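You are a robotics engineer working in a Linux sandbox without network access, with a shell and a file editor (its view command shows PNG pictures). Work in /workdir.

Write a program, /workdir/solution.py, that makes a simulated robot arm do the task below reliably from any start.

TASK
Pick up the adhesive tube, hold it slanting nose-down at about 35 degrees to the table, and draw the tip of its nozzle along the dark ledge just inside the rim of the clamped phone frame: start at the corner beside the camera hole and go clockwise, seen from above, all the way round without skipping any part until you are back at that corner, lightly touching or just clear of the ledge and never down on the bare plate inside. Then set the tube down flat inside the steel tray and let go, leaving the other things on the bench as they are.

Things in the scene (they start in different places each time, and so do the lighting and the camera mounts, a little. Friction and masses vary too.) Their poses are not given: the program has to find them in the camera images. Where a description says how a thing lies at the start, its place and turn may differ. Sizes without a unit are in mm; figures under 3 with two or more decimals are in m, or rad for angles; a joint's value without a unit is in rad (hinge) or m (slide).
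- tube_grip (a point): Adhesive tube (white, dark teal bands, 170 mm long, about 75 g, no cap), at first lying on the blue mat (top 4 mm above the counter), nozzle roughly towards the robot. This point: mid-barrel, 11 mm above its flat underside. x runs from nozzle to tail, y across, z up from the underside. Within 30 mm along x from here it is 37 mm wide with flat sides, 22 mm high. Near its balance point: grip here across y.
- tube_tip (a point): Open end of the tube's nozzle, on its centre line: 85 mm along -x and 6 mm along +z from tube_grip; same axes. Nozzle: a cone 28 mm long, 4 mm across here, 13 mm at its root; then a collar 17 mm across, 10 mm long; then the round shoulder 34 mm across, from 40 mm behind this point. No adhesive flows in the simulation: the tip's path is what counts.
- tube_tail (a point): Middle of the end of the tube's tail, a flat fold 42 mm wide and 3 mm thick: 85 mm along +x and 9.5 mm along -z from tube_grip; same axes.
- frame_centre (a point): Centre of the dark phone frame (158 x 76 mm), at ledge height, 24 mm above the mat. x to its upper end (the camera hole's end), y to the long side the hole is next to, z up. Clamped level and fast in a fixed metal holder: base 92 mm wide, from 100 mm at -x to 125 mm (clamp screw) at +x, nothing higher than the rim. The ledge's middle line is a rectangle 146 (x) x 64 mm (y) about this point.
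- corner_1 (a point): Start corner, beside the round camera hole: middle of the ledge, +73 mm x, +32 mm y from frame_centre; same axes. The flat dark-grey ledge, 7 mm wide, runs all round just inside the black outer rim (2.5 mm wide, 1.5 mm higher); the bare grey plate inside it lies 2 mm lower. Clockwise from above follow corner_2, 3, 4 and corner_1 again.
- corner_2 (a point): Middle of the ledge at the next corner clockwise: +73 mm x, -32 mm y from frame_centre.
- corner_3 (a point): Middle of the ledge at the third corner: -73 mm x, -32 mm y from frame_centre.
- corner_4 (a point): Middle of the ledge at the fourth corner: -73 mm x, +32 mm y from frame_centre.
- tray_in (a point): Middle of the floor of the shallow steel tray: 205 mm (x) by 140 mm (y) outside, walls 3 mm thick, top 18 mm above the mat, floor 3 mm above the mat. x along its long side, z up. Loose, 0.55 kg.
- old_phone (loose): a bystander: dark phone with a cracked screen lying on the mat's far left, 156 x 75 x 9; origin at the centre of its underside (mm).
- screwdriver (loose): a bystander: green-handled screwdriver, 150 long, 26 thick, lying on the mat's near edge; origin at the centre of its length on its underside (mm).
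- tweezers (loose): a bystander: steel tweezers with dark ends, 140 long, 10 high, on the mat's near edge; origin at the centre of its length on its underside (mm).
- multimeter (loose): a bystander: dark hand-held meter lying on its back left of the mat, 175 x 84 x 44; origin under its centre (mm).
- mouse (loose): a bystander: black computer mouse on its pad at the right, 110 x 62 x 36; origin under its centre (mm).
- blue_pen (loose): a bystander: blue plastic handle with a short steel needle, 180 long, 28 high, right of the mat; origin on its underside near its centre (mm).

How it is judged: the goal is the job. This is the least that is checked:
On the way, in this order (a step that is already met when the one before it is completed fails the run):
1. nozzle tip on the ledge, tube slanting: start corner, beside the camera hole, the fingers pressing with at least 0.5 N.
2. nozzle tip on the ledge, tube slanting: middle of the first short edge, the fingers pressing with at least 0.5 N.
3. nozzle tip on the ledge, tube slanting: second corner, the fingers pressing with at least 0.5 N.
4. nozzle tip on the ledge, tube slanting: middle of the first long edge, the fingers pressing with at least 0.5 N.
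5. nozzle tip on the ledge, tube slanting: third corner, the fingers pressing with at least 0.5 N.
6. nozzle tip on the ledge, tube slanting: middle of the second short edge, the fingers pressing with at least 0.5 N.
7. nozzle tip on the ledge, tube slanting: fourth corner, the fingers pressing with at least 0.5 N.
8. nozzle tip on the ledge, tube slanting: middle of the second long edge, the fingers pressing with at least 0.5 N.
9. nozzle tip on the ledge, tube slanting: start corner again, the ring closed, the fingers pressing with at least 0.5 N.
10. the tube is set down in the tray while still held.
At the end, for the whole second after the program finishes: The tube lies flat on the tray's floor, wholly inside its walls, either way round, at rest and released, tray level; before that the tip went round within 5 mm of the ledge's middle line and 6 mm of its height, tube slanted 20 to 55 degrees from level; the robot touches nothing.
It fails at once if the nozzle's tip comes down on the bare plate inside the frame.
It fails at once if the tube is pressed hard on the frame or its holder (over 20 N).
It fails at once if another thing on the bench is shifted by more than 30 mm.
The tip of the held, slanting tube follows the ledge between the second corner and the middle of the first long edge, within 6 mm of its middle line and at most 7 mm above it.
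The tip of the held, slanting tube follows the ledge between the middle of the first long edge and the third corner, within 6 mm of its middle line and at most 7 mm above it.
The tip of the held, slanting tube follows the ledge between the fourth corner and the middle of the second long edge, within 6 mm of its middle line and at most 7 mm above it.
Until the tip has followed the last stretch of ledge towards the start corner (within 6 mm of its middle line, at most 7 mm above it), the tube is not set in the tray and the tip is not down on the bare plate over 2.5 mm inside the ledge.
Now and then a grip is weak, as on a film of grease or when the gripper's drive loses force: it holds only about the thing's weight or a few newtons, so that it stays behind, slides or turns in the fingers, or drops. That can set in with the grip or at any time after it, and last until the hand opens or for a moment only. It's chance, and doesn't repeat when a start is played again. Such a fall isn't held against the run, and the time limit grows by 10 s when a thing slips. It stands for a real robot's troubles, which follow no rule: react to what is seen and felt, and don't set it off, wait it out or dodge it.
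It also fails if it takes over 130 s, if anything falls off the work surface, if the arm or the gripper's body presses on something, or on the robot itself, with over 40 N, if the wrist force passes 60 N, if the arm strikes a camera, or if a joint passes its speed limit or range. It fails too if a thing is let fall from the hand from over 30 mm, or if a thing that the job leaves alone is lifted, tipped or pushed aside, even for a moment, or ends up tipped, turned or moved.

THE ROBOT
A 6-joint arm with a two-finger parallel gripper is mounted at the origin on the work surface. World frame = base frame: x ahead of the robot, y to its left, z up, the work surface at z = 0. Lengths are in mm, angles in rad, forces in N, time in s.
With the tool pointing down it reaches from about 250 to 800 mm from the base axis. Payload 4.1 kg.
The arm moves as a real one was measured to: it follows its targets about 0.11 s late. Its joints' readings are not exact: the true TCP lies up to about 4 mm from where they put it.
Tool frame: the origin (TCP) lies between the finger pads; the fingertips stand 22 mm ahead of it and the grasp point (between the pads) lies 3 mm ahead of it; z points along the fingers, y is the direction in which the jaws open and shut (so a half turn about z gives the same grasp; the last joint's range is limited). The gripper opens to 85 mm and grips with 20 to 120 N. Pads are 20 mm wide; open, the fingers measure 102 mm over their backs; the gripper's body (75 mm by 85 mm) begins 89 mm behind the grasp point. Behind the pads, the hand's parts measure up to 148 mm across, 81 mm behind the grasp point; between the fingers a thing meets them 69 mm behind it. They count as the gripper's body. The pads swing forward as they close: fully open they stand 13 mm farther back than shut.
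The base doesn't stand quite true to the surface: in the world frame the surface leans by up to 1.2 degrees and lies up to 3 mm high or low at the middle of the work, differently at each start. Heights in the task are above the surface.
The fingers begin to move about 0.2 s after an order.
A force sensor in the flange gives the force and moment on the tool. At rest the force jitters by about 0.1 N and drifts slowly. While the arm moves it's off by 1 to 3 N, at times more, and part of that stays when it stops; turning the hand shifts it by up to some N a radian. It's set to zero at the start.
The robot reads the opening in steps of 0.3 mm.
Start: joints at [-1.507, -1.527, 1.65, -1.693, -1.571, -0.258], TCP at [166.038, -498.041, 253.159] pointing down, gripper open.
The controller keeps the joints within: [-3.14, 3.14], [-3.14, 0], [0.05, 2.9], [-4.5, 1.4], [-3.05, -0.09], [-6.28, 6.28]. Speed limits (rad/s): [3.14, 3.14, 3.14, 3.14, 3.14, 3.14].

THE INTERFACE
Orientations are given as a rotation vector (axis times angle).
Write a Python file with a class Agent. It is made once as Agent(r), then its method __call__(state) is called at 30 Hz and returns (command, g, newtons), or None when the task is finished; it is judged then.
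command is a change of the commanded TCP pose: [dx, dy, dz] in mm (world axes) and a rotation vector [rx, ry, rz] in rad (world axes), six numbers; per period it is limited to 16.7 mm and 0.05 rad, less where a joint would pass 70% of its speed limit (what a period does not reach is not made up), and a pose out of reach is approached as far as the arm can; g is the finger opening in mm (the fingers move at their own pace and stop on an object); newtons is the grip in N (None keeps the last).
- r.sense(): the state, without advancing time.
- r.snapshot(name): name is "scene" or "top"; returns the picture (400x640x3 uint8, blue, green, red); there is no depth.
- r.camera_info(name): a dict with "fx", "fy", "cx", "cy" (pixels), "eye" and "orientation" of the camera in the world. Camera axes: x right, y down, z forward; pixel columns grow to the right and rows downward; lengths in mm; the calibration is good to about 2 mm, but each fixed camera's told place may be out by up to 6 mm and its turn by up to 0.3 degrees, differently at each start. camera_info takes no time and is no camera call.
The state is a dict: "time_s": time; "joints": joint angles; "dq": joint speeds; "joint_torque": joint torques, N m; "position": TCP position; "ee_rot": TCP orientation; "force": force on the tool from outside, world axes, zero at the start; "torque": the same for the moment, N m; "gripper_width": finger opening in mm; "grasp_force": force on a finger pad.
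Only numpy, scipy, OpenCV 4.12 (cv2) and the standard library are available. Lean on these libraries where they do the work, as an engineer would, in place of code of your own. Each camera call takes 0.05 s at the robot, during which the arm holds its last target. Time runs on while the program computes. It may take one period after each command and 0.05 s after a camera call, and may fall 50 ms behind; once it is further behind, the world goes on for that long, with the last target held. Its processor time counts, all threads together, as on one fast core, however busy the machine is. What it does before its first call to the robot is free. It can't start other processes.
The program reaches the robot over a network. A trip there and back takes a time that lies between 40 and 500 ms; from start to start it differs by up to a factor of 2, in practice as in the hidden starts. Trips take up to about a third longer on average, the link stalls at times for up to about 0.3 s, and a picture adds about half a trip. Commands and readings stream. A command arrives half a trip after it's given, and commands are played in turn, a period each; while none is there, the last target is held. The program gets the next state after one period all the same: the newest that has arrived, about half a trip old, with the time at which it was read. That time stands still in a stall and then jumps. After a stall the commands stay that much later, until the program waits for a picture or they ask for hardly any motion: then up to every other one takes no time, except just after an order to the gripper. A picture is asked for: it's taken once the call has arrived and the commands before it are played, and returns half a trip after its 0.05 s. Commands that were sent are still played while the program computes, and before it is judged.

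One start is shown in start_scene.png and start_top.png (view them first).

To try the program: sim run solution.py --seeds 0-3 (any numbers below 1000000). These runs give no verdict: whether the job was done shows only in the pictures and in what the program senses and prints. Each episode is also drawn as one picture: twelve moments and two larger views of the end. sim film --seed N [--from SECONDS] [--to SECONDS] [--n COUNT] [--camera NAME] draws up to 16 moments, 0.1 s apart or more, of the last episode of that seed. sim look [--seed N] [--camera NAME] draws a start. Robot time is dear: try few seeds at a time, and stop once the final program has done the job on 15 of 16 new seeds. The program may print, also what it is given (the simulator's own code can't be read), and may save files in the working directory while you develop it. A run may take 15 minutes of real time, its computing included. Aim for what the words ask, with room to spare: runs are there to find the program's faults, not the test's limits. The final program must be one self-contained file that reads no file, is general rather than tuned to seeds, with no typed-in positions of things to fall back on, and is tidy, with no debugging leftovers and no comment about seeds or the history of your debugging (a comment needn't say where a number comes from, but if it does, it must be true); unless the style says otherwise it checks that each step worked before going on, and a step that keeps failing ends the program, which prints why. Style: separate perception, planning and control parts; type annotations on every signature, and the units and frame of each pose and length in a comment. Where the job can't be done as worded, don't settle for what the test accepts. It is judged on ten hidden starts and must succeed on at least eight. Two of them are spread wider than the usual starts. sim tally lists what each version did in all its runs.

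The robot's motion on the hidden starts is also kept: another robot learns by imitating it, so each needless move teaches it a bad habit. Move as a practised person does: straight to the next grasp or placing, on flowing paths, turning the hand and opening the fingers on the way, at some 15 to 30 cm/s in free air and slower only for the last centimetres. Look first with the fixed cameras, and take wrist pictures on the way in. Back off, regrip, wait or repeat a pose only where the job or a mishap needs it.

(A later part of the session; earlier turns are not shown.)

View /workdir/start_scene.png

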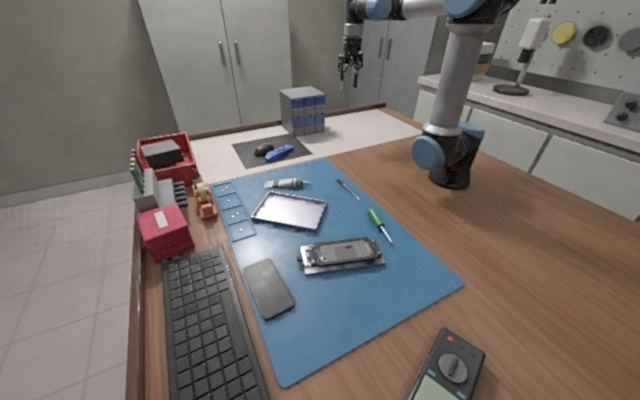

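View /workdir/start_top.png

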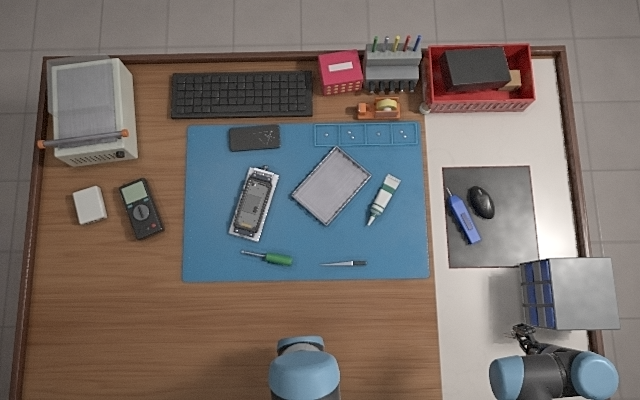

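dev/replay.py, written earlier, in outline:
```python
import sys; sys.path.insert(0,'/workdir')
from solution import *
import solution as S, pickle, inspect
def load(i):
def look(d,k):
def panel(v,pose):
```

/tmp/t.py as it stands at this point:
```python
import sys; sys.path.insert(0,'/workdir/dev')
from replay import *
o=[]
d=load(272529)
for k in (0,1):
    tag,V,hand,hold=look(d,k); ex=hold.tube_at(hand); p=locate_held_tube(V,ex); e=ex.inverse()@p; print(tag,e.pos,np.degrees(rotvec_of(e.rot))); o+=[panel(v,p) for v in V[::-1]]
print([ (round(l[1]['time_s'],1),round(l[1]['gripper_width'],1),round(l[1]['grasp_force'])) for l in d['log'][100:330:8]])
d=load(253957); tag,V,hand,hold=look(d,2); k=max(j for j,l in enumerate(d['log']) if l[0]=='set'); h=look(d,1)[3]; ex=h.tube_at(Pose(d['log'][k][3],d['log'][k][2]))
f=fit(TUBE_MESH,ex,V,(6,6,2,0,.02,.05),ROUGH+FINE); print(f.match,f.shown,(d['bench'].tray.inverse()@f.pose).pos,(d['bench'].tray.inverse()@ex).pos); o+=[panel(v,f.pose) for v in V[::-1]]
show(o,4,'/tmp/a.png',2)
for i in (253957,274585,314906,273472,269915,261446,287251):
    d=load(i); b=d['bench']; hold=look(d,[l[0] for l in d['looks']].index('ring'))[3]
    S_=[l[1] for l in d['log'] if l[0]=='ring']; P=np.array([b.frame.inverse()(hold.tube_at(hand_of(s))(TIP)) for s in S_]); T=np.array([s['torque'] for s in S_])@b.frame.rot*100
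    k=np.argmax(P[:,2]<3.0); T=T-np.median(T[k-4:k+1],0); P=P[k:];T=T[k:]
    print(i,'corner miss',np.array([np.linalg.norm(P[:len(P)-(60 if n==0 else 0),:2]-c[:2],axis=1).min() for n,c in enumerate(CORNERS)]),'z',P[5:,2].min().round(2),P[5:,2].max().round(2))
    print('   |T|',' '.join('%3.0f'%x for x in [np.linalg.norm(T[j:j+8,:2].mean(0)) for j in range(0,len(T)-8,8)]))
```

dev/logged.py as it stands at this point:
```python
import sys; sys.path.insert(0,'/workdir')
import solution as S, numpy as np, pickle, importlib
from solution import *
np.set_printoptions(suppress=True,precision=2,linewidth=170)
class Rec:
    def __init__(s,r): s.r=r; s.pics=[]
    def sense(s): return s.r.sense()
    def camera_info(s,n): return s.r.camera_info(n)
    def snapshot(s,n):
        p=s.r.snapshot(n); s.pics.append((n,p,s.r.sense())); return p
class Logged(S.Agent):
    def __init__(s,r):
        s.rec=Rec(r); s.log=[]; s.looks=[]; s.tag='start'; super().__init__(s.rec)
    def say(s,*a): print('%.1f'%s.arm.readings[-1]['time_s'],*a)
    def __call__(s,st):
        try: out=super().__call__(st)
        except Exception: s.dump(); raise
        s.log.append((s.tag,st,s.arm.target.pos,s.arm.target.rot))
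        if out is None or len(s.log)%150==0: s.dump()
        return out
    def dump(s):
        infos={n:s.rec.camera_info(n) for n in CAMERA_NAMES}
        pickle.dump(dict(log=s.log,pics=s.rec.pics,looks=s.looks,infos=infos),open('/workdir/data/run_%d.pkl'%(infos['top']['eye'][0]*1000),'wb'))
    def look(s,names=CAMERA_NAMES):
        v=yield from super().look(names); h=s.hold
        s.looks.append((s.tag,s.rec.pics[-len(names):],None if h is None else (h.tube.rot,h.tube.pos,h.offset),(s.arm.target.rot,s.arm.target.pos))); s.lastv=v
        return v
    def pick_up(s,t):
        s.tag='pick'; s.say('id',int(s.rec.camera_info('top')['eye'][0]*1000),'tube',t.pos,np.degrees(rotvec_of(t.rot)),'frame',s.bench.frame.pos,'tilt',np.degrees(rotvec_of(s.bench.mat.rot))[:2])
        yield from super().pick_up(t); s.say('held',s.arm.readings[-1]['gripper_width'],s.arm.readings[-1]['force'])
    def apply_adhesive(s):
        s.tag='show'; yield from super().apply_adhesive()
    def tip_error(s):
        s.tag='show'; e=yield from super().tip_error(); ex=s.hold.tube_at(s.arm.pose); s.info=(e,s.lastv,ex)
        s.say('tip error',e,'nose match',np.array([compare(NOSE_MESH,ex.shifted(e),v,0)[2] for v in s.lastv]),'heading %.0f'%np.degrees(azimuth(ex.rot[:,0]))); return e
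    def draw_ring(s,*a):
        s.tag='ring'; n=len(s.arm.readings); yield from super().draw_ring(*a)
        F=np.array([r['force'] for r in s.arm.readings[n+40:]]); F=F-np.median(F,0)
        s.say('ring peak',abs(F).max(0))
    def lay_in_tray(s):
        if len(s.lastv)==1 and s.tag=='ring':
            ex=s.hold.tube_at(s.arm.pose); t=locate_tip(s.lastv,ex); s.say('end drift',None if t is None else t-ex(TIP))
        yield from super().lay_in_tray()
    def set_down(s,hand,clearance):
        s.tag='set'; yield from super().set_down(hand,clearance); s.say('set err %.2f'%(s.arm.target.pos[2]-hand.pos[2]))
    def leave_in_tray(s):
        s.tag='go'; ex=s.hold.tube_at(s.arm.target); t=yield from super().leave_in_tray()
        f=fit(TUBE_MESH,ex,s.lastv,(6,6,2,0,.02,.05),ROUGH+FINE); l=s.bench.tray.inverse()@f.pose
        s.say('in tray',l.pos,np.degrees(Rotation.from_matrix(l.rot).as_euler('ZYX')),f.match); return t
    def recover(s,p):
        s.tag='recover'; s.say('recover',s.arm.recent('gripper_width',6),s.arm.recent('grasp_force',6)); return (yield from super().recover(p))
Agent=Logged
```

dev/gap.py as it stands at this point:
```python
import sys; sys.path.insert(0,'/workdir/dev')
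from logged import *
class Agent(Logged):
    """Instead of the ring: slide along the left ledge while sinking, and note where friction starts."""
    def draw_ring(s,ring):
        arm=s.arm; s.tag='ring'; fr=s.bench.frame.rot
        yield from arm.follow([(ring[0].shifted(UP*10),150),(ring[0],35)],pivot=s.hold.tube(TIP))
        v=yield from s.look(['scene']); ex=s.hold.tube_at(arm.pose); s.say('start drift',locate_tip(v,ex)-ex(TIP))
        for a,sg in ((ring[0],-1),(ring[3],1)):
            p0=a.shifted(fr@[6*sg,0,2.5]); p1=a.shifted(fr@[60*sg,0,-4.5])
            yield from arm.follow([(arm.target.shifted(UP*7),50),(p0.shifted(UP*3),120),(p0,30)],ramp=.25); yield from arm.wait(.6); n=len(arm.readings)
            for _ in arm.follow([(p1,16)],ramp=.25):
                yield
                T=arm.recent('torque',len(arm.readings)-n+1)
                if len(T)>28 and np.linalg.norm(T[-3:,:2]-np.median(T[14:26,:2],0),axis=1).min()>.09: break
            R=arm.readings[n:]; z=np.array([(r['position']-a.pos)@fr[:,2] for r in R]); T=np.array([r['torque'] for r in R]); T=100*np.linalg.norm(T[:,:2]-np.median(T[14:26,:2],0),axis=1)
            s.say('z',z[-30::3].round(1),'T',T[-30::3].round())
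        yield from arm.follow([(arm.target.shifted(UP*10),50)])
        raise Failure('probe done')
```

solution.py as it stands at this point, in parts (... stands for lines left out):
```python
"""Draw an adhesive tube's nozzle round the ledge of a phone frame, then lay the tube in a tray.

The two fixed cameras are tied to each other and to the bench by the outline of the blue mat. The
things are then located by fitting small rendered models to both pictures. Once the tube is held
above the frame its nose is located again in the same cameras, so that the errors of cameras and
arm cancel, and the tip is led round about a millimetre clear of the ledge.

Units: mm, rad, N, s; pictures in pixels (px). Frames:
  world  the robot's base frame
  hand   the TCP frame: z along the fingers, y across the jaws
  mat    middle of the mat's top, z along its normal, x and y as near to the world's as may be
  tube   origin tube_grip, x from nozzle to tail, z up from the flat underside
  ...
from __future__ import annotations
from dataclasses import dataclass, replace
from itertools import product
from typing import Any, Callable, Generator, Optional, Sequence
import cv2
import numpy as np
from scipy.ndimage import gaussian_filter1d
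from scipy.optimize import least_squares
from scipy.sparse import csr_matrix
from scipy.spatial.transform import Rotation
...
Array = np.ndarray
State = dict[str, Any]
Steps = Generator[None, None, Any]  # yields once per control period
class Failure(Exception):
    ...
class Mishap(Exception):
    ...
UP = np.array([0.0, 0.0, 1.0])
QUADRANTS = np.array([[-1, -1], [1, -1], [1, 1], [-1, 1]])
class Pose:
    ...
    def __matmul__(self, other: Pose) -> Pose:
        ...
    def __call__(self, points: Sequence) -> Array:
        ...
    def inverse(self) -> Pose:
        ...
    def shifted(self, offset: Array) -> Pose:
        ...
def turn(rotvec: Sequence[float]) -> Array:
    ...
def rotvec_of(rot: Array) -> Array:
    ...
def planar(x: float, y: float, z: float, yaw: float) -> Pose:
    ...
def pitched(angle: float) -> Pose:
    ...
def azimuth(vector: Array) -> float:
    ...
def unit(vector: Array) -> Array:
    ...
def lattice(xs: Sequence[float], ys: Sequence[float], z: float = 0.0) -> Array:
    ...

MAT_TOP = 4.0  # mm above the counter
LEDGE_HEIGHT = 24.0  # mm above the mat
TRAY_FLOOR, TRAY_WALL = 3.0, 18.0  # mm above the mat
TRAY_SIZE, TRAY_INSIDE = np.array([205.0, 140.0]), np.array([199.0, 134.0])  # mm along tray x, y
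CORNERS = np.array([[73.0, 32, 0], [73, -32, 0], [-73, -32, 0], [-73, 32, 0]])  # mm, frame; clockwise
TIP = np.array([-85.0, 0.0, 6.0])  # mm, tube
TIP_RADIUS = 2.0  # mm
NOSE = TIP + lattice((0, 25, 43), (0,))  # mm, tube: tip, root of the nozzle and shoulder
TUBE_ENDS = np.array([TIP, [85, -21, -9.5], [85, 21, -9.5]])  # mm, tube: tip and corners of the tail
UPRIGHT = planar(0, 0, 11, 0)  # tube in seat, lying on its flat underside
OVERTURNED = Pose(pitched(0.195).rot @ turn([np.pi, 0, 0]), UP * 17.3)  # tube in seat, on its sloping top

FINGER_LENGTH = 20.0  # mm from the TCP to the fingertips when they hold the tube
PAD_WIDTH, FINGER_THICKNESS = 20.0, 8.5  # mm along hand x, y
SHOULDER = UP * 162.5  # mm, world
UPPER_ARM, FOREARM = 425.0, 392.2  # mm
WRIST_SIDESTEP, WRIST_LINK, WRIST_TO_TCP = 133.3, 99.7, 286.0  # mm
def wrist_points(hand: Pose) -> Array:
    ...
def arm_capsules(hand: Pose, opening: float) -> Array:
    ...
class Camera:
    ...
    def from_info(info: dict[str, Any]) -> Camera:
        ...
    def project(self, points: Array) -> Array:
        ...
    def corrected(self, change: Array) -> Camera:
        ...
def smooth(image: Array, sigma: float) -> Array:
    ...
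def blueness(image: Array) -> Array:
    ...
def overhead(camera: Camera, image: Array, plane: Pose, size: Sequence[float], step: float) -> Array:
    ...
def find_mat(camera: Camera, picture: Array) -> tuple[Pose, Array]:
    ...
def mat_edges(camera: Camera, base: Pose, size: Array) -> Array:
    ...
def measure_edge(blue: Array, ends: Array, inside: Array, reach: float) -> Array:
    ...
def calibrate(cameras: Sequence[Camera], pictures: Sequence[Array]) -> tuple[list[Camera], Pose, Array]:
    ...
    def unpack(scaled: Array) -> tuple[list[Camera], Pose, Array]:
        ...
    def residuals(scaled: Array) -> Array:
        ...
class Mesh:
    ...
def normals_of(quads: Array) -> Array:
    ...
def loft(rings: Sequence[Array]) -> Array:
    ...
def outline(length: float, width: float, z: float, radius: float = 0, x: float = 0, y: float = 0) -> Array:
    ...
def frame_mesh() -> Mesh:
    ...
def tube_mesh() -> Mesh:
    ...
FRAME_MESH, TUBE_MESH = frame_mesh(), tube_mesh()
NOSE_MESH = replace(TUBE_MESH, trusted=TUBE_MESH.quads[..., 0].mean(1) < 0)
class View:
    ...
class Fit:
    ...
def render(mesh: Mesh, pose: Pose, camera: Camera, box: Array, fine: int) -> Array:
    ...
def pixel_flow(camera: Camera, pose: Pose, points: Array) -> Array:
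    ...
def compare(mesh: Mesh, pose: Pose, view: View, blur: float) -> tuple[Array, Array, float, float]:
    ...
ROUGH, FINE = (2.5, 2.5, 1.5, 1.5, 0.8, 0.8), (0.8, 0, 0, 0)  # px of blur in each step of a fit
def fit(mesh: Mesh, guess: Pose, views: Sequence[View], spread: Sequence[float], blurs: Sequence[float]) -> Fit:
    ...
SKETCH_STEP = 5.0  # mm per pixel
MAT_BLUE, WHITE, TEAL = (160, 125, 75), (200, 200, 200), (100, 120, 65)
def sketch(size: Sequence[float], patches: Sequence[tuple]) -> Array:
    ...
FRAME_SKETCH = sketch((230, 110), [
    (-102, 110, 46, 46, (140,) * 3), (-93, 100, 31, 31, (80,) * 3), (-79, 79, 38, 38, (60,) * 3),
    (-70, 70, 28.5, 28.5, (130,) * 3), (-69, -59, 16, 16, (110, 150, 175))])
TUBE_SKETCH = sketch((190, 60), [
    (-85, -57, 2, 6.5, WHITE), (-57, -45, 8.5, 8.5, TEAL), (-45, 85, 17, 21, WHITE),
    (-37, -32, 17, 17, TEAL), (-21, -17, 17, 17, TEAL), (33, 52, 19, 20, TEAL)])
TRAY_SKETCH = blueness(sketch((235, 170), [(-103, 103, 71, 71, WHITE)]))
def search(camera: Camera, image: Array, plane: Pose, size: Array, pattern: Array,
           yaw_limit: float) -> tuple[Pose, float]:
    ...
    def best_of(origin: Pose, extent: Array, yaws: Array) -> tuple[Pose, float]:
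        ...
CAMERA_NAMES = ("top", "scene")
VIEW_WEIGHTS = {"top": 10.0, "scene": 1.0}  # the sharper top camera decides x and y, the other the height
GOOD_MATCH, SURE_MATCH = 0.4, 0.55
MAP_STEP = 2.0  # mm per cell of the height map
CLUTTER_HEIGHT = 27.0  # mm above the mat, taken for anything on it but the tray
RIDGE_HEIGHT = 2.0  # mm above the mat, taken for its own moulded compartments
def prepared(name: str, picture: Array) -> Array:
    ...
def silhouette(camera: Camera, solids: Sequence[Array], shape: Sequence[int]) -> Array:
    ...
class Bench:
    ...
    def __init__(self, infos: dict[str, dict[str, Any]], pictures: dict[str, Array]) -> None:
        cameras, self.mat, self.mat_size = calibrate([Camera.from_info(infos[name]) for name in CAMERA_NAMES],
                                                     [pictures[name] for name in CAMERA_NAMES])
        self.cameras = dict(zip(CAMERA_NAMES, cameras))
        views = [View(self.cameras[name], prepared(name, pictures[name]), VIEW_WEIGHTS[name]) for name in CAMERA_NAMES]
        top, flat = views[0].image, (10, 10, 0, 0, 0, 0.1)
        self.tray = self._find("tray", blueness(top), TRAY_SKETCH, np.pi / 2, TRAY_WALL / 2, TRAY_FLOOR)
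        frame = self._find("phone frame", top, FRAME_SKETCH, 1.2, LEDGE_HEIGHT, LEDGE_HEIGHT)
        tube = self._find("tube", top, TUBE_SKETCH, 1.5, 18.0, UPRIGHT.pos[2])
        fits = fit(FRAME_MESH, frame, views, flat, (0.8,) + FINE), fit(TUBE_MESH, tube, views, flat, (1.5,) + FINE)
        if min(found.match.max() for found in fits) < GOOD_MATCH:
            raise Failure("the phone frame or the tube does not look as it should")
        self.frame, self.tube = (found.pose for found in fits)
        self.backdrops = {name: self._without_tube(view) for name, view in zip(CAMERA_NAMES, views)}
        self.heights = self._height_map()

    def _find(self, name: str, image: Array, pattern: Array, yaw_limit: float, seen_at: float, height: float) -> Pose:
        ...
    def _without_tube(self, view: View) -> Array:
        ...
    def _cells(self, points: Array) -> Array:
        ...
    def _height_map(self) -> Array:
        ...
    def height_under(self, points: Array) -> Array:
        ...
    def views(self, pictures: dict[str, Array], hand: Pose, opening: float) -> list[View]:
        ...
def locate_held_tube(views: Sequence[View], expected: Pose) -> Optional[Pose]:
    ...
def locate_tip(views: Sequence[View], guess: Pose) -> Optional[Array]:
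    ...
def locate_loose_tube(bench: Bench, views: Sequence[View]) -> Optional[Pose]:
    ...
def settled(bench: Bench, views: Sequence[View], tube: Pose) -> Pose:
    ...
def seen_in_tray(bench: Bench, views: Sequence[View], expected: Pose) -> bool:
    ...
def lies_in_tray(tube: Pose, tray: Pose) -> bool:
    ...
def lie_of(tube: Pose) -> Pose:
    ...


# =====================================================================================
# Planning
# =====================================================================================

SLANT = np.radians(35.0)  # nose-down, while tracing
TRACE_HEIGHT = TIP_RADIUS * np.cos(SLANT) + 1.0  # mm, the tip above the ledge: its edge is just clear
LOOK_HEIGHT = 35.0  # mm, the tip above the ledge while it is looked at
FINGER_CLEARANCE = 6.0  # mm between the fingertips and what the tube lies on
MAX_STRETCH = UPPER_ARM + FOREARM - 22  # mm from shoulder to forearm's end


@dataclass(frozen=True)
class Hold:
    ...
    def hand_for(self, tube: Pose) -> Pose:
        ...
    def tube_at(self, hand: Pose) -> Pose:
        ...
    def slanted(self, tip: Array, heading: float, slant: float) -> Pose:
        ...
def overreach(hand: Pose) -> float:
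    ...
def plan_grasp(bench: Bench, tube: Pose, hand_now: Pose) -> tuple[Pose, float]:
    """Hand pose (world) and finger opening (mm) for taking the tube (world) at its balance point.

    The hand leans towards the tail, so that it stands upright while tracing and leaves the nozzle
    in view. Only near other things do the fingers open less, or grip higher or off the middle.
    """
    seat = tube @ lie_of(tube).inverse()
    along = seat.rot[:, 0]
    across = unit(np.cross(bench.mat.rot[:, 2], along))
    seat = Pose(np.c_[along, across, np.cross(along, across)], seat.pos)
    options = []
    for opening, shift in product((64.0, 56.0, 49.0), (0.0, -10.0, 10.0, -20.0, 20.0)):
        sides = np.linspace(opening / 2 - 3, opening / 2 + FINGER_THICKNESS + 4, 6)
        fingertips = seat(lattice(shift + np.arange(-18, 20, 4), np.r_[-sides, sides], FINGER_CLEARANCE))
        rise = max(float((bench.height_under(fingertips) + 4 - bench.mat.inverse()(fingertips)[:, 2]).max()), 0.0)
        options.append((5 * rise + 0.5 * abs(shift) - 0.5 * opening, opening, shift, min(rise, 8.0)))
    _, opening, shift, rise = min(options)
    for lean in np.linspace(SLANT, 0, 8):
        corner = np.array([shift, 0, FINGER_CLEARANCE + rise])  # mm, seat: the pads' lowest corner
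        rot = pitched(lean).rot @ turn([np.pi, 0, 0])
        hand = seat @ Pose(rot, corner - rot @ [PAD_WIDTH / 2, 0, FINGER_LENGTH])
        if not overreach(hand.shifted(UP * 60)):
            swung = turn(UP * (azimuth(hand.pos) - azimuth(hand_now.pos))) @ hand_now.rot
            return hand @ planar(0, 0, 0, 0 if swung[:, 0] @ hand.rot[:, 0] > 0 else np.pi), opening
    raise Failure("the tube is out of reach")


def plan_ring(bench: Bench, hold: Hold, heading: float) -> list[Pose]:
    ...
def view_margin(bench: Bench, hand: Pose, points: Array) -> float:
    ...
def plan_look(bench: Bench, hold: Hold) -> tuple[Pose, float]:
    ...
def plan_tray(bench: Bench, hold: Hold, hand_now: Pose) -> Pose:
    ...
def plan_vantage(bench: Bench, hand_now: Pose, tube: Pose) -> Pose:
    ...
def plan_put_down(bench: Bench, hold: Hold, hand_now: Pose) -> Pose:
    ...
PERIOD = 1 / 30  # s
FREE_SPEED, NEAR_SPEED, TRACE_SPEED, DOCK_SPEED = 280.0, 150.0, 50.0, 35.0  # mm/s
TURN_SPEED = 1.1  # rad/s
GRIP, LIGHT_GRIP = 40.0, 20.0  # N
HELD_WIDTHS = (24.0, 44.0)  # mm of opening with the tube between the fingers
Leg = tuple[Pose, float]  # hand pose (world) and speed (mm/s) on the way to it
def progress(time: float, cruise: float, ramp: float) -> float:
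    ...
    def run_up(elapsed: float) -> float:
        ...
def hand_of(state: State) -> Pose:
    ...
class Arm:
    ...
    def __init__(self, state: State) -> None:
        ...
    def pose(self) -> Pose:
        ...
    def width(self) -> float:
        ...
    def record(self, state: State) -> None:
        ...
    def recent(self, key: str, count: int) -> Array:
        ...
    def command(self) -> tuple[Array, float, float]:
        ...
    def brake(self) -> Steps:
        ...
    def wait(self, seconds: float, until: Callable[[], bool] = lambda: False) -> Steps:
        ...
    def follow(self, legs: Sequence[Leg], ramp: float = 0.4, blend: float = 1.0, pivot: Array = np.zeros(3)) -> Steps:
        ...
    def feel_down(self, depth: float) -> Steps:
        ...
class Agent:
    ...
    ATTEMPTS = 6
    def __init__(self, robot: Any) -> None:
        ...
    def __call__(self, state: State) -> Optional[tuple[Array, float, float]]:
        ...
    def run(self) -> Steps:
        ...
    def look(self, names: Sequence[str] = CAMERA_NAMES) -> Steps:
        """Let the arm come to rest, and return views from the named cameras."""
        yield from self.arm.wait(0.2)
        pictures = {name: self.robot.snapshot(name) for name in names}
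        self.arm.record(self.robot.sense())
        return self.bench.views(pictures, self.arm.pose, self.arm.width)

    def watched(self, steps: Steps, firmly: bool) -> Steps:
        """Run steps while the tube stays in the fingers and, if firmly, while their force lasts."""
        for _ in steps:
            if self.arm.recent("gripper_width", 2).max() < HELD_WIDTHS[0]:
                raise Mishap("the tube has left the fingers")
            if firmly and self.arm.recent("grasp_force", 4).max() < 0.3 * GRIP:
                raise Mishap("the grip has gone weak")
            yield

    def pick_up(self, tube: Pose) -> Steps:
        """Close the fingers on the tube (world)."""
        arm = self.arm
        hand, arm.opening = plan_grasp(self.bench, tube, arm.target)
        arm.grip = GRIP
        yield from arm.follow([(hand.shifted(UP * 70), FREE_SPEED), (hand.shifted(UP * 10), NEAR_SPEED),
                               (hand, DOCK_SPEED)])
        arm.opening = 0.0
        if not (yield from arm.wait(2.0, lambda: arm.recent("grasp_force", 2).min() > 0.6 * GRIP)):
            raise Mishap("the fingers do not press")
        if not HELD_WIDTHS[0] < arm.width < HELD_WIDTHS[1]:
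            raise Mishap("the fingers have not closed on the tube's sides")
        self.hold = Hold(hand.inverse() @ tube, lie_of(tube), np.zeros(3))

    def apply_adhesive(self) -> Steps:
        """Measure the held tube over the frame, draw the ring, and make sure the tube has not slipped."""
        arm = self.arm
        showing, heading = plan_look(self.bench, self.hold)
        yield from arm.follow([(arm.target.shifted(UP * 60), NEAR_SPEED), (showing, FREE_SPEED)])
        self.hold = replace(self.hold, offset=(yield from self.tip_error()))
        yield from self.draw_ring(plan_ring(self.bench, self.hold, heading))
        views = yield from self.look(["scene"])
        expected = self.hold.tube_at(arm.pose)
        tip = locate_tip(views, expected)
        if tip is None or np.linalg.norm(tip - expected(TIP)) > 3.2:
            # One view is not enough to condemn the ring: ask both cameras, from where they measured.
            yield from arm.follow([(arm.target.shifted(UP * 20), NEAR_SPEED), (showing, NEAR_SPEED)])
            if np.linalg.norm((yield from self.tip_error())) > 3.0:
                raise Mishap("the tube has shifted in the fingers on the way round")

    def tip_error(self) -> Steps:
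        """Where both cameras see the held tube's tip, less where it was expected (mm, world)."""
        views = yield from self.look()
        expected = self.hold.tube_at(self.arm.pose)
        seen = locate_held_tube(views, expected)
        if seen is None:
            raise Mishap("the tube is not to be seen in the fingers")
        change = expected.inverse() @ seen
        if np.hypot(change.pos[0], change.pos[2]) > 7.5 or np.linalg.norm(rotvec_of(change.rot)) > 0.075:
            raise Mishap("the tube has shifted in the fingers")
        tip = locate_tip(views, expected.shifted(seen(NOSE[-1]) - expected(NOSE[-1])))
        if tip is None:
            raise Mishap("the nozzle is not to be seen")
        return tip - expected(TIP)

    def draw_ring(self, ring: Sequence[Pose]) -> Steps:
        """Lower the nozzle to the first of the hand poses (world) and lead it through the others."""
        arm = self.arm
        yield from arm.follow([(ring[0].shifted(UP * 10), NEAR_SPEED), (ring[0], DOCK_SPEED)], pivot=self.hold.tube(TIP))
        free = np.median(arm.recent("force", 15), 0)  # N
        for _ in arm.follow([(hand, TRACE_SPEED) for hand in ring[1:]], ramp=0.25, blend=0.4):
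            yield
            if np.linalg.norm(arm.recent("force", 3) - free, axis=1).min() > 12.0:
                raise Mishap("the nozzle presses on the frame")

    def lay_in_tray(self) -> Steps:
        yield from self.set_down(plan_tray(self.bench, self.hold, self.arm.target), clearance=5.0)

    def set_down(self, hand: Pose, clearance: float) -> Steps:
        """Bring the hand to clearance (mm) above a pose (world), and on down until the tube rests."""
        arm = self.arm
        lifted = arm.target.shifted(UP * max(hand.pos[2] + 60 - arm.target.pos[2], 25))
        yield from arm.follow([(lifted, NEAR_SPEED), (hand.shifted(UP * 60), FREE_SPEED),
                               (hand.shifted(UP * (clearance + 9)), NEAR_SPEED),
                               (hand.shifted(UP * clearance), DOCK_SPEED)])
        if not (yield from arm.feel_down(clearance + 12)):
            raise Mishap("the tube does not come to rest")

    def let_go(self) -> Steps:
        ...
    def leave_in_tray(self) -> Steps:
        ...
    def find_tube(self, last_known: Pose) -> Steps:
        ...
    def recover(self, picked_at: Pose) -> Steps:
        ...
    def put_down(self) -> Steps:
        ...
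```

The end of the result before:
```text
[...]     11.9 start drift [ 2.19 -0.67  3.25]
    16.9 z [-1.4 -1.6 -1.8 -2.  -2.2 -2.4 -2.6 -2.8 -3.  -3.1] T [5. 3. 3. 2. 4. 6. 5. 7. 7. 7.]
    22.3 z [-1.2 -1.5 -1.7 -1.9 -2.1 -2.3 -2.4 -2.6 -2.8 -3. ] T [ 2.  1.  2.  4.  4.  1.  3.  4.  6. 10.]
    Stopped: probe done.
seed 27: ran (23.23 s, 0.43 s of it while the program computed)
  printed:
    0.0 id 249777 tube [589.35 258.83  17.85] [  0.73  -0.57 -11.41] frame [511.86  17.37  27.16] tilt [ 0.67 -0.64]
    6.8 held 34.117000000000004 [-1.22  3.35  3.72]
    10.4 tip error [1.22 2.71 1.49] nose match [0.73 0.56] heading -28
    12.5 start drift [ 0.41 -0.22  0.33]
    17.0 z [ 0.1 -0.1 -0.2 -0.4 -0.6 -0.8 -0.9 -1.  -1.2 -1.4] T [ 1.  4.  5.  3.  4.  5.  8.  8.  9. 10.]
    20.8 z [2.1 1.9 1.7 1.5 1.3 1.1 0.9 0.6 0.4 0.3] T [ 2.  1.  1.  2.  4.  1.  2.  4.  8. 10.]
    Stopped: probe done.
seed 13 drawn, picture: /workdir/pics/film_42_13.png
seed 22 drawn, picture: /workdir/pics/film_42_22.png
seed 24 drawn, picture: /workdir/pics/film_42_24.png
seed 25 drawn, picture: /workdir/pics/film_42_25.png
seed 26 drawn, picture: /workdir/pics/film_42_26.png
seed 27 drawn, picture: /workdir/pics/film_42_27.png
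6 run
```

```bash
cd /workdir/dev; cat > /tmp/t.py <<'E'
import sys; sys.path.insert(0,'/workdir/dev')
from replay import *
o=[]
for i,gap in ((273472,'>3.7'),(261446,'3.2/2.0'),(287251,'>3.9'),(308626,'2/1.7'),(298734,'2.2/2.5'),(249777,'.3/-.8')):
    d=load(i); b=d['bench']; tags=[l[0] for l in d['looks']]; k=tags.index('ring')
    _,V,hand,_=look(d,k-1); _,V2,hand2,hold=look(d,k); a=hold.tube_at(hand); c=hold.tube_at(hand2)
    F=[fit(FRAME_MESH,b.frame,[View(b.cameras[n],prepared(n,p),1)],(10,10,0,0,0,0),(0,)*4).pose.pos-b.frame.pos for n,p,_ in d['pics'][:2]]
    ray=unit(b.cameras['scene'].pose.pos-a(TIP))
    print(i,gap,'slant %.0f elev %.0f'%(np.degrees(np.arcsin(a.rot[2,0])),np.degrees(np.arcsin(ray[2]))),'scene-only look',locate_tip(V[1:],a)-a(TIP),'corner',locate_tip(V2,c)-c(TIP),'top-only',fit(NOSE_MESH,a@Pose(a.rot.T,np.zeros(3))if 0 else a,V[:1],(5,5,0,0,0,0),(0,)*5).pose.pos-a.pos,'frame scene',F[1][:2],'tube hd %.0f'%np.degrees(azimuth(b.tube.rot[:,0])),hold.offset)
    o+=[panel(V[0],a),panel(V[1],a),panel(V2[0],c.shifted(locate_tip(V2,c)-c(TIP)))]
show(o,3,'/tmp/a.png',3)
E
python3 /tmp/t.py
```

View /tmp/a.png

```text
273472 >3.7 slant 9 elev 47 scene-only look [-0.2   0.23  0.14] corner [-0.11  0.12  2.44] top-only [ 0.04 -0.    0.01] frame scene [0.2  0.68] tube hd -51 [-2.7  -2.92  1.05]
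261446 3.2/2.0 slant 17 elev 37 scene-only look [ 0.88 -0.45  0.58] corner [ 0.47 -0.24  2.09] top-only [-0.04  0.05 -0.02] frame scene [-0.48  0.29] tube hd 13 [1.13 7.45 1.01]
287251 >3.9 slant 9 elev 46 scene-only look [ 0.27 -0.31 -0.04] corner [ 0.57 -0.67  1.96] top-only [-0.    0.03 -0.  ] frame scene [0.25 0.7 ] tube hd 37 [-1.64 -3.32 -0.51]
308626 2/1.7 slant 9 elev 47 scene-only look [-0.08  0.1   0.19] corner [ 0.54 -0.68  0.77] top-only [-0.02 -0.07  0.01] frame scene [0.74 1.12] tube hd 31 [-1.15  2.86  0.08]
298734 2.2/2.5 slant 23 elev 31 scene-only look [ 2.35 -0.72  1.14] corner [ 2.19 -0.67  3.25] top-only [-0.03  0.04 -0.02] frame scene [ 0.27 -0.1 ] tube hd -19 [3.41 8.87 1.01]
249777 .3/-.8 slant 17 elev 40 scene-only look [ 0.61 -0.33  0.28] corner [ 0.41 -0.22  0.33] top-only [-0.    0.01 -0.  ] frame scene [ 0.2  -0.43] tube hd -11 [1.22 2.71 1.49]
```

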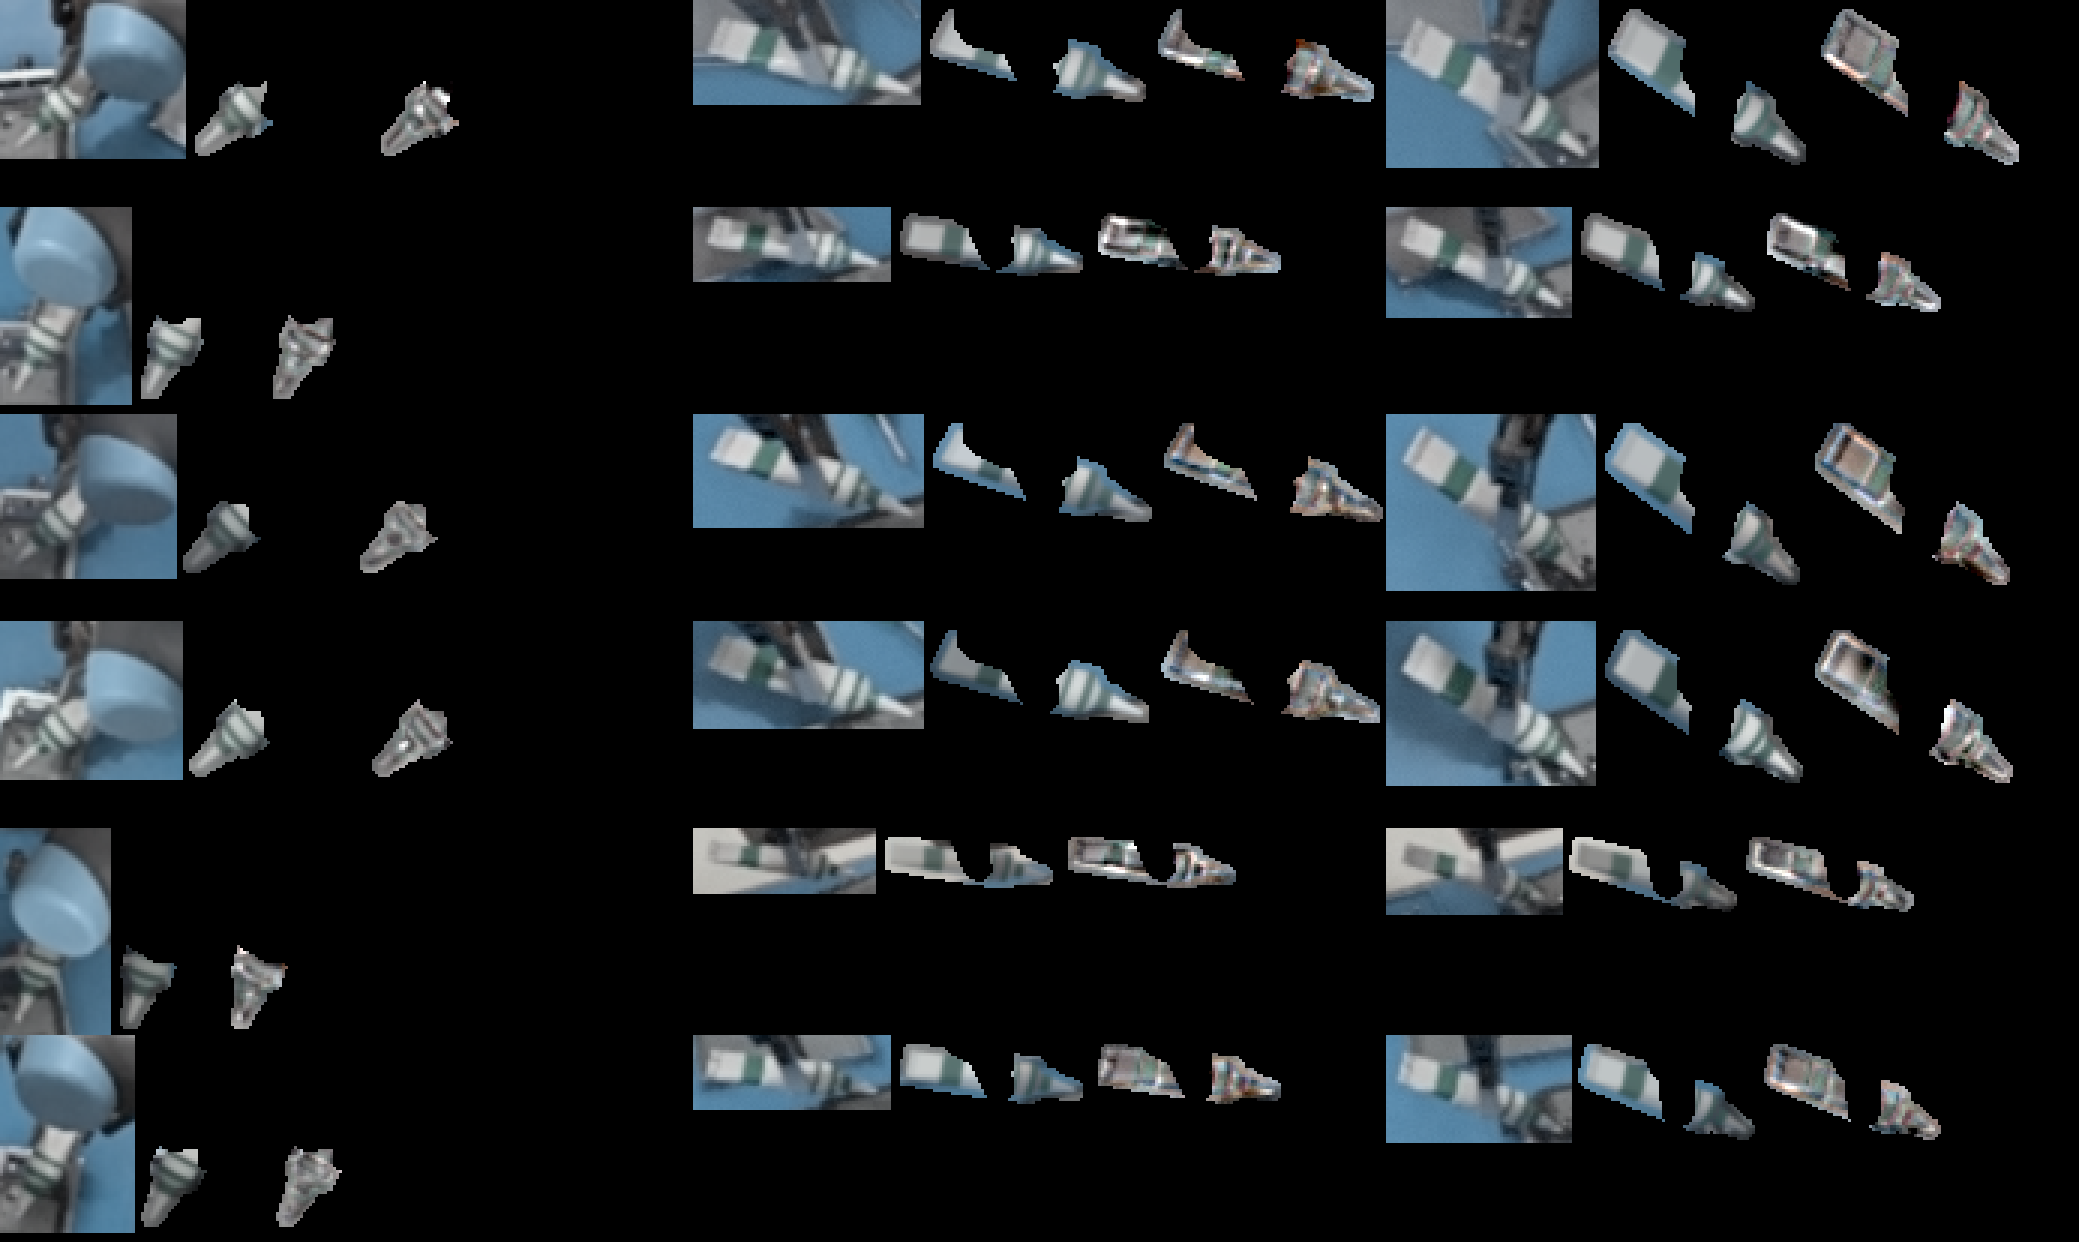

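```bash
cd /workdir; python3 - <<'E'
s=open('solution.py').read()
def rep(a,b):
    global s
    assert s.count(a)==1,a
    s=s.replace(a,b)
def between(a,b,new):
    global s
    i=s.index(a); j=s.index(b,i) if b else len(s); s=s[:i]+new+s[j:]
rep('''arm cancel, and the tip is led round about a millimetre clear of the ledge.''','''arm cancel. A last look at the start corner corrects for the tilt of the hand, and the tip is led
round just clear of the ledge.''')
rep('''        self.backdrops = {''','''        # Heights over the ledge are read from the scene camera, so it must see the frame where the top one does.
        aside = fit(FRAME_MESH, self.frame, views[1:], (1.5, 1.5, 0, 0, 0, 0), FINE).pose.pos - self.frame.pos
        self.cameras["scene"] = cameras[1].corrected(np.r_[-aside, 0, 0, 0])
        self.backdrops = {''')
rep("np.cos(SLANT) + 1.0  #","np.cos(SLANT) + 0.6  #")
rep('''product((64.0, 56.0, 49.0), (0.0, -10.0, 10.0, -20.0, 20.0)):
        sides = np.linspace(opening / 2 - 3, opening / 2 + FINGER_THICKNESS + 4, 6)
''','''product((74.0, 66.0, 58.0, 50.0), (0.0, -10.0, 10.0, -20.0, 20.0)):
        margin = (opening - TUBE_WIDTH) / 3  # mm outside the fingers, in step with the room inside them
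        sides = np.linspace(opening / 2 - 3, opening / 2 + FINGER_THICKNESS + margin, 8)
''')
rep("TIP_RADIUS = 2.0  # mm\n","TIP_RADIUS, TUBE_WIDTH = 2.0, 37.0  # mm\n")
between('    def watched','    def pick_up','''    def watched(self, steps: Steps, firmly: bool) -> Steps:
        """Run steps while the tube stays in the fingers and, if firmly, while the grip does not change."""
        arm = self.arm
        gripped = arm.width  # mm
        for _ in steps:
            widths = arm.recent("gripper_width", 4)
            if widths[-2:].max() < HELD_WIDTHS[0]:
                raise Mishap("the tube has left the fingers")
            if firmly and arm.recent("grasp_force", 4).max() < 0.3 * GRIP:
                raise Mishap("the grip has gone weak")
            if firmly and (abs(widths - gripped) > 1.1).all():
                raise Mishap("the tube has slid in the fingers")
            yield

''')
rep('''arm.recent("grasp_force", 2).min() > 0.6 * GRIP''','''arm.recent("grasp_force", 4).min() > 0.6 * GRIP''')
between('    def apply_adhesive','    def draw_ring','''    def apply_adhesive(self) -> Steps:
        """Measure the held tube over the frame, draw the ring, and make sure the tube has not slipped."""
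        arm = self.arm
        showing, heading = plan_look(self.bench, self.hold)
        yield from arm.follow([(arm.target.shifted(UP * 60), NEAR_SPEED), (showing, FREE_SPEED)])
        views = yield from self.look()
        self.hold = replace(self.hold, offset=self.tip_error(views))
        when_shown = self.tip_error_from_side(views[1:])

        # Tilting the hand moves the tip a little, as the tube's exact place in the fingers is unknown.
        ring = plan_ring(self.bench, self.hold, heading)
        yield from arm.follow([(ring[0].shifted(UP * 14), NEAR_SPEED), (ring[0].shifted(UP * 5), DOCK_SPEED)],
                              pivot=self.hold.tube(TIP))
        at_start = self.tip_error_from_side((yield from self.look(["scene"])))
        moved = np.nan_to_num(at_start - when_shown)
        if np.linalg.norm(moved) > 5.5:
            raise Mishap("the tube has shifted in the fingers")
        yield from self.draw_ring([hand.shifted(-moved) for hand in ring])

        at_end = self.tip_error_from_side((yield from self.look(["scene"])))
        if not np.linalg.norm(at_end - at_start) < 2.8:
            # One view is not enough to condemn the ring: ask both cameras, from where they measured.
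            yield from arm.follow([(arm.target.shifted(UP * 20), NEAR_SPEED), (showing, NEAR_SPEED)])
            if np.linalg.norm(self.tip_error((yield from self.look()))) > 3.0:
                raise Mishap("the tube has shifted in the fingers on the way round")

    def tip_error(self, views: Sequence[View]) -> Array:
        """Where both views show the held tube's tip, less where it is expected (mm, world)."""
        expected = self.hold.tube_at(self.arm.pose)
        seen = locate_held_tube(views, expected)
        if seen is None:
            raise Mishap("the tube is not to be seen in the fingers")
        change = expected.inverse() @ seen
        if np.hypot(change.pos[0], change.pos[2]) > 8.5 or np.linalg.norm(rotvec_of(change.rot)) > 0.075:
            raise Mishap("the tube has shifted in the fingers")
        tip = locate_tip(views, expected.shifted(seen(NOSE[-1]) - expected(NOSE[-1])))
        if tip is None:
            raise Mishap("the nozzle is not to be seen")
        return tip - expected(TIP)

    def tip_error_from_side(self, views: Sequence[View]) -> Array:
        """The same from the scene view alone (mm, world); not a number if it does not show the nose."""
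        expected = self.hold.tube_at(self.arm.pose)
        tip = locate_tip(views, expected)
        return np.full(3, np.nan) if tip is None else tip - expected(TIP)

''')
rep('''        yield from arm.follow([(ring[0].shifted(UP * 10), NEAR_SPEED), (ring[0], DOCK_SPEED)], pivot=self.hold.tube(TIP))
        free = np.median(arm.recent("force", 15), 0)  # N
''','''        free = np.median(arm.recent("force", 3), 0)  # N
        yield from arm.follow([(ring[0], DOCK_SPEED)], ramp=0.25)
''')
open('solution.py','w').write(s)

s=open('dev/logged.py').read()
between('    def tip_error','    def draw_ring','''    def tip_error(s,v):
        e=super().tip_error(v); ex=s.hold.tube_at(s.arm.pose)
        s.say('tip error',e,'heading %.0f slant %.0f'%(np.degrees(azimuth(ex.rot[:,0])),np.degrees(np.arcsin(ex.rot[2,0])))); return e
    def tip_error_from_side(s,v):
        e=super().tip_error_from_side(v); s.say('side',e); return e
''')
rep("n+40:","n:")
rep("s.say('ring peak',abs(F).max(0))","T=np.array([r['torque'] for r in s.arm.readings[n-3:]]); T=100*np.linalg.norm(T[:,:2]-np.median(T[:8,:2],0),axis=1); s.say('ring peak',abs(F).max(0),'T',np.array([np.median(t) for t in np.array_split(T[20:],12)]).round().astype(int),'widths',set(round(r['gripper_width'],1) for r in s.arm.readings[n:]))")
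between('    def lay_in_tray','    def set_down','')
open('dev/logged.py','w').write(s)
s=open('dev/gap.py').read()
between("        yield from arm.follow([(ring[0].shifted(UP*10)","        for a,sg","")
rep("[60*sg,0,-4.5]","[64*sg,0,-5]")
open('dev/gap.py','w').write(s)
E
sim run dev/gap.py --seeds 22,25,26,28,29,30 | grep -v 'peaks\|printed\|drawn\|probe done'
```

```text
seed 22: ran (22.16 s, 0.46 s of it while the program computed)
    0.0 id 273472 tube [ 581.15 -188.99   14.95] [ -0.46   0.51 -50.8 ] frame [489.43 245.37  27.55] tilt [-0.19  0.64]
    5.3 held 33.804 [ 0.45 -0.34  5.71]
    8.8 tip error [-2.78 -3.11  1.57] heading -48 slant 9
    8.8 side [-0.03  0.03  0.06]
    10.9 side [ 0.11 -0.13  2.47]
    15.2 z [-0.3 -0.5 -0.7 -0.9 -1.1 -1.3 -1.4 -1.6 -1.8 -2. ] T [ 1.  3.  2.  3.  4.  5.  5.  6.  9. 10.]
    19.8 z [ 0.4  0.2 -0.  -0.4 -0.7 -0.8 -0.9 -1.1 -1.3 -1.5] T [ 3.  0.  2.  1.  1.  3.  3.  5.  6. 10.]
seed 25: ran (22.26 s, 0.45 s of it while the program computed)
    0.0 id 287251 tube [551.51  13.03  15.28] [ 0.12  1.08 36.88] frame [475.   266.95  28.69] tilt [-0.22  1.04]
    5.6 held 33.804 [0.47 1.4  6.19]
    9.1 tip error [-1.71 -3.55 -0.01] heading -49 slant 9
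    9.1 side [ 0.31 -0.36  0.04]
    11.1 side [ 0.48 -0.56  2.51]
    15.4 z [-0.7 -0.8 -1.  -1.2 -1.4 -1.6 -1.7 -1.9 -2.1 -2.3] T [ 1.  2.  3.  3.  4.  6.  6.  7.  8. 10.]
    20.0 z [ 0.1 -0.  -0.3 -0.5 -0.7 -0.9 -1.1 -1.3 -1.5 -1.6] T [ 2.  2.  2.  2.  4.  2.  2.  5.  7. 10.]
seed 26: ran (22.94 s, 0.39 s of it while the program computed)
    0.0 id 298734 tube [504.89  24.84  14.25] [ -0.35   0.43 -19.28] frame [ 573.58 -243.55   27.94] tilt [-0.27  0.48]
    6.1 held 33.804 [-0.45  1.33  7.74]
    9.9 tip error [3.38 8.89 0.9 ] heading -17 slant 23
    9.9 side [ 2.08 -0.64  1.09]
    11.9 side [ 2.17 -0.67  2.72]
    16.0 z [ 0.6  0.4  0.1 -0.1 -0.2 -0.4 -0.5 -0.7 -1.  -1.2] T [3. 5. 4. 6. 4. 3. 3. 5. 7. 9.]
    20.4 z [ 0.9  0.7  0.3  0.2 -0.  -0.2 -0.4 -0.7 -0.9 -1.1] T [ 4.  2.  2.  5.  2.  3.  5.  6. 10. 10.]
seed 28: ran (19.27 s, 0.39 s of it while the program computed)
    0.0 id 273192 tube [610.42 -85.26  14.61] [ 0.08 -0.28 23.86] frame [ 471.97 -221.06   26.67] tilt [ 0.14 -0.25]
    5.4 held 34.117000000000004 [2.39 2.36 4.44]
    8.2 tip error [-1.64  5.71 -1.11] heading -20 slant 17
    8.2 side [ 1.03 -0.39  0.73]
    10.2 side [ 0.23 -0.09  1.64]
    13.0 z [2.4 2.4 2.3 2.2 1.9 1.6 1.5 1.2 1.  0.8] T [2. 1. 1. 1. 1. 3. 2. 3. 6. 9.]
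    17.0 z [1.9 1.8 1.4 1.2 1.  0.8 0.6 0.4 0.2 0.1] T [ 1.  3.  5.  3.  2.  3.  2.  4.  7. 10.]
seed 29: ran (21.85 s, 0.47 s of it while the program computed)
    0.0 id 292218 tube [574.66 150.92  11.98] [-1.03  0.04 -9.59] frame [522.4   14.7   27.54] tilt [-1.03  0.13]
    6.2 held 33.804 [-5.48  1.55  6.98]
    8.9 tip error [ 0.76  1.04 -0.7 ] heading -29 slant 17
    8.9 side [ 0.75 -0.41  0.27]
    11.1 side [ 1.39 -0.75  0.3 ]
    15.6 z [-0.4 -0.7 -0.9 -1.1 -1.2 -1.4 -1.6 -1.7 -2.  -2.2] T [4. 4. 4. 6. 6. 6. 6. 8. 8. 9.]
    19.5 z [ 1.5  1.3  1.1  0.9  0.7  0.6  0.4  0.1 -0.  -0.3] T [ 0.  1.  1.  2.  3.  3.  2.  3.  6. 11.]
seed 30: ran (23.64 s, 0.52 s of it while the program computed)
    0.0 id 250414 tube [ 537.34 -287.89   17.55] [-0.71 -0.37 -2.74] frame [561.56 179.03  24.83] tilt [-0.72 -0.35]
    5.2 held 33.491 [ 0.91 -1.51  6.04]
    9.0 tip error [-0.76  2.05 -2.37] heading -33 slant 17
    9.0 side [ 0.34 -0.22  0.33]
    11.1 side [ 1.12 -0.73  0.68]
    16.4 z [-2.1 -2.3 -2.5 -2.7 -2.9 -3.1 -3.2 -3.4 -3.6 -3.8] T [6. 3. 7. 8. 5. 5. 4. 6. 6. 9.]
    21.2 z [-0.4 -0.6 -0.9 -1.1 -1.3 -1.5 -1.7 -1.9 -2.1 -2.3] T [2. 1. 2. 1. 1. 1. 3. 6. 7. 9.]
6 run
```

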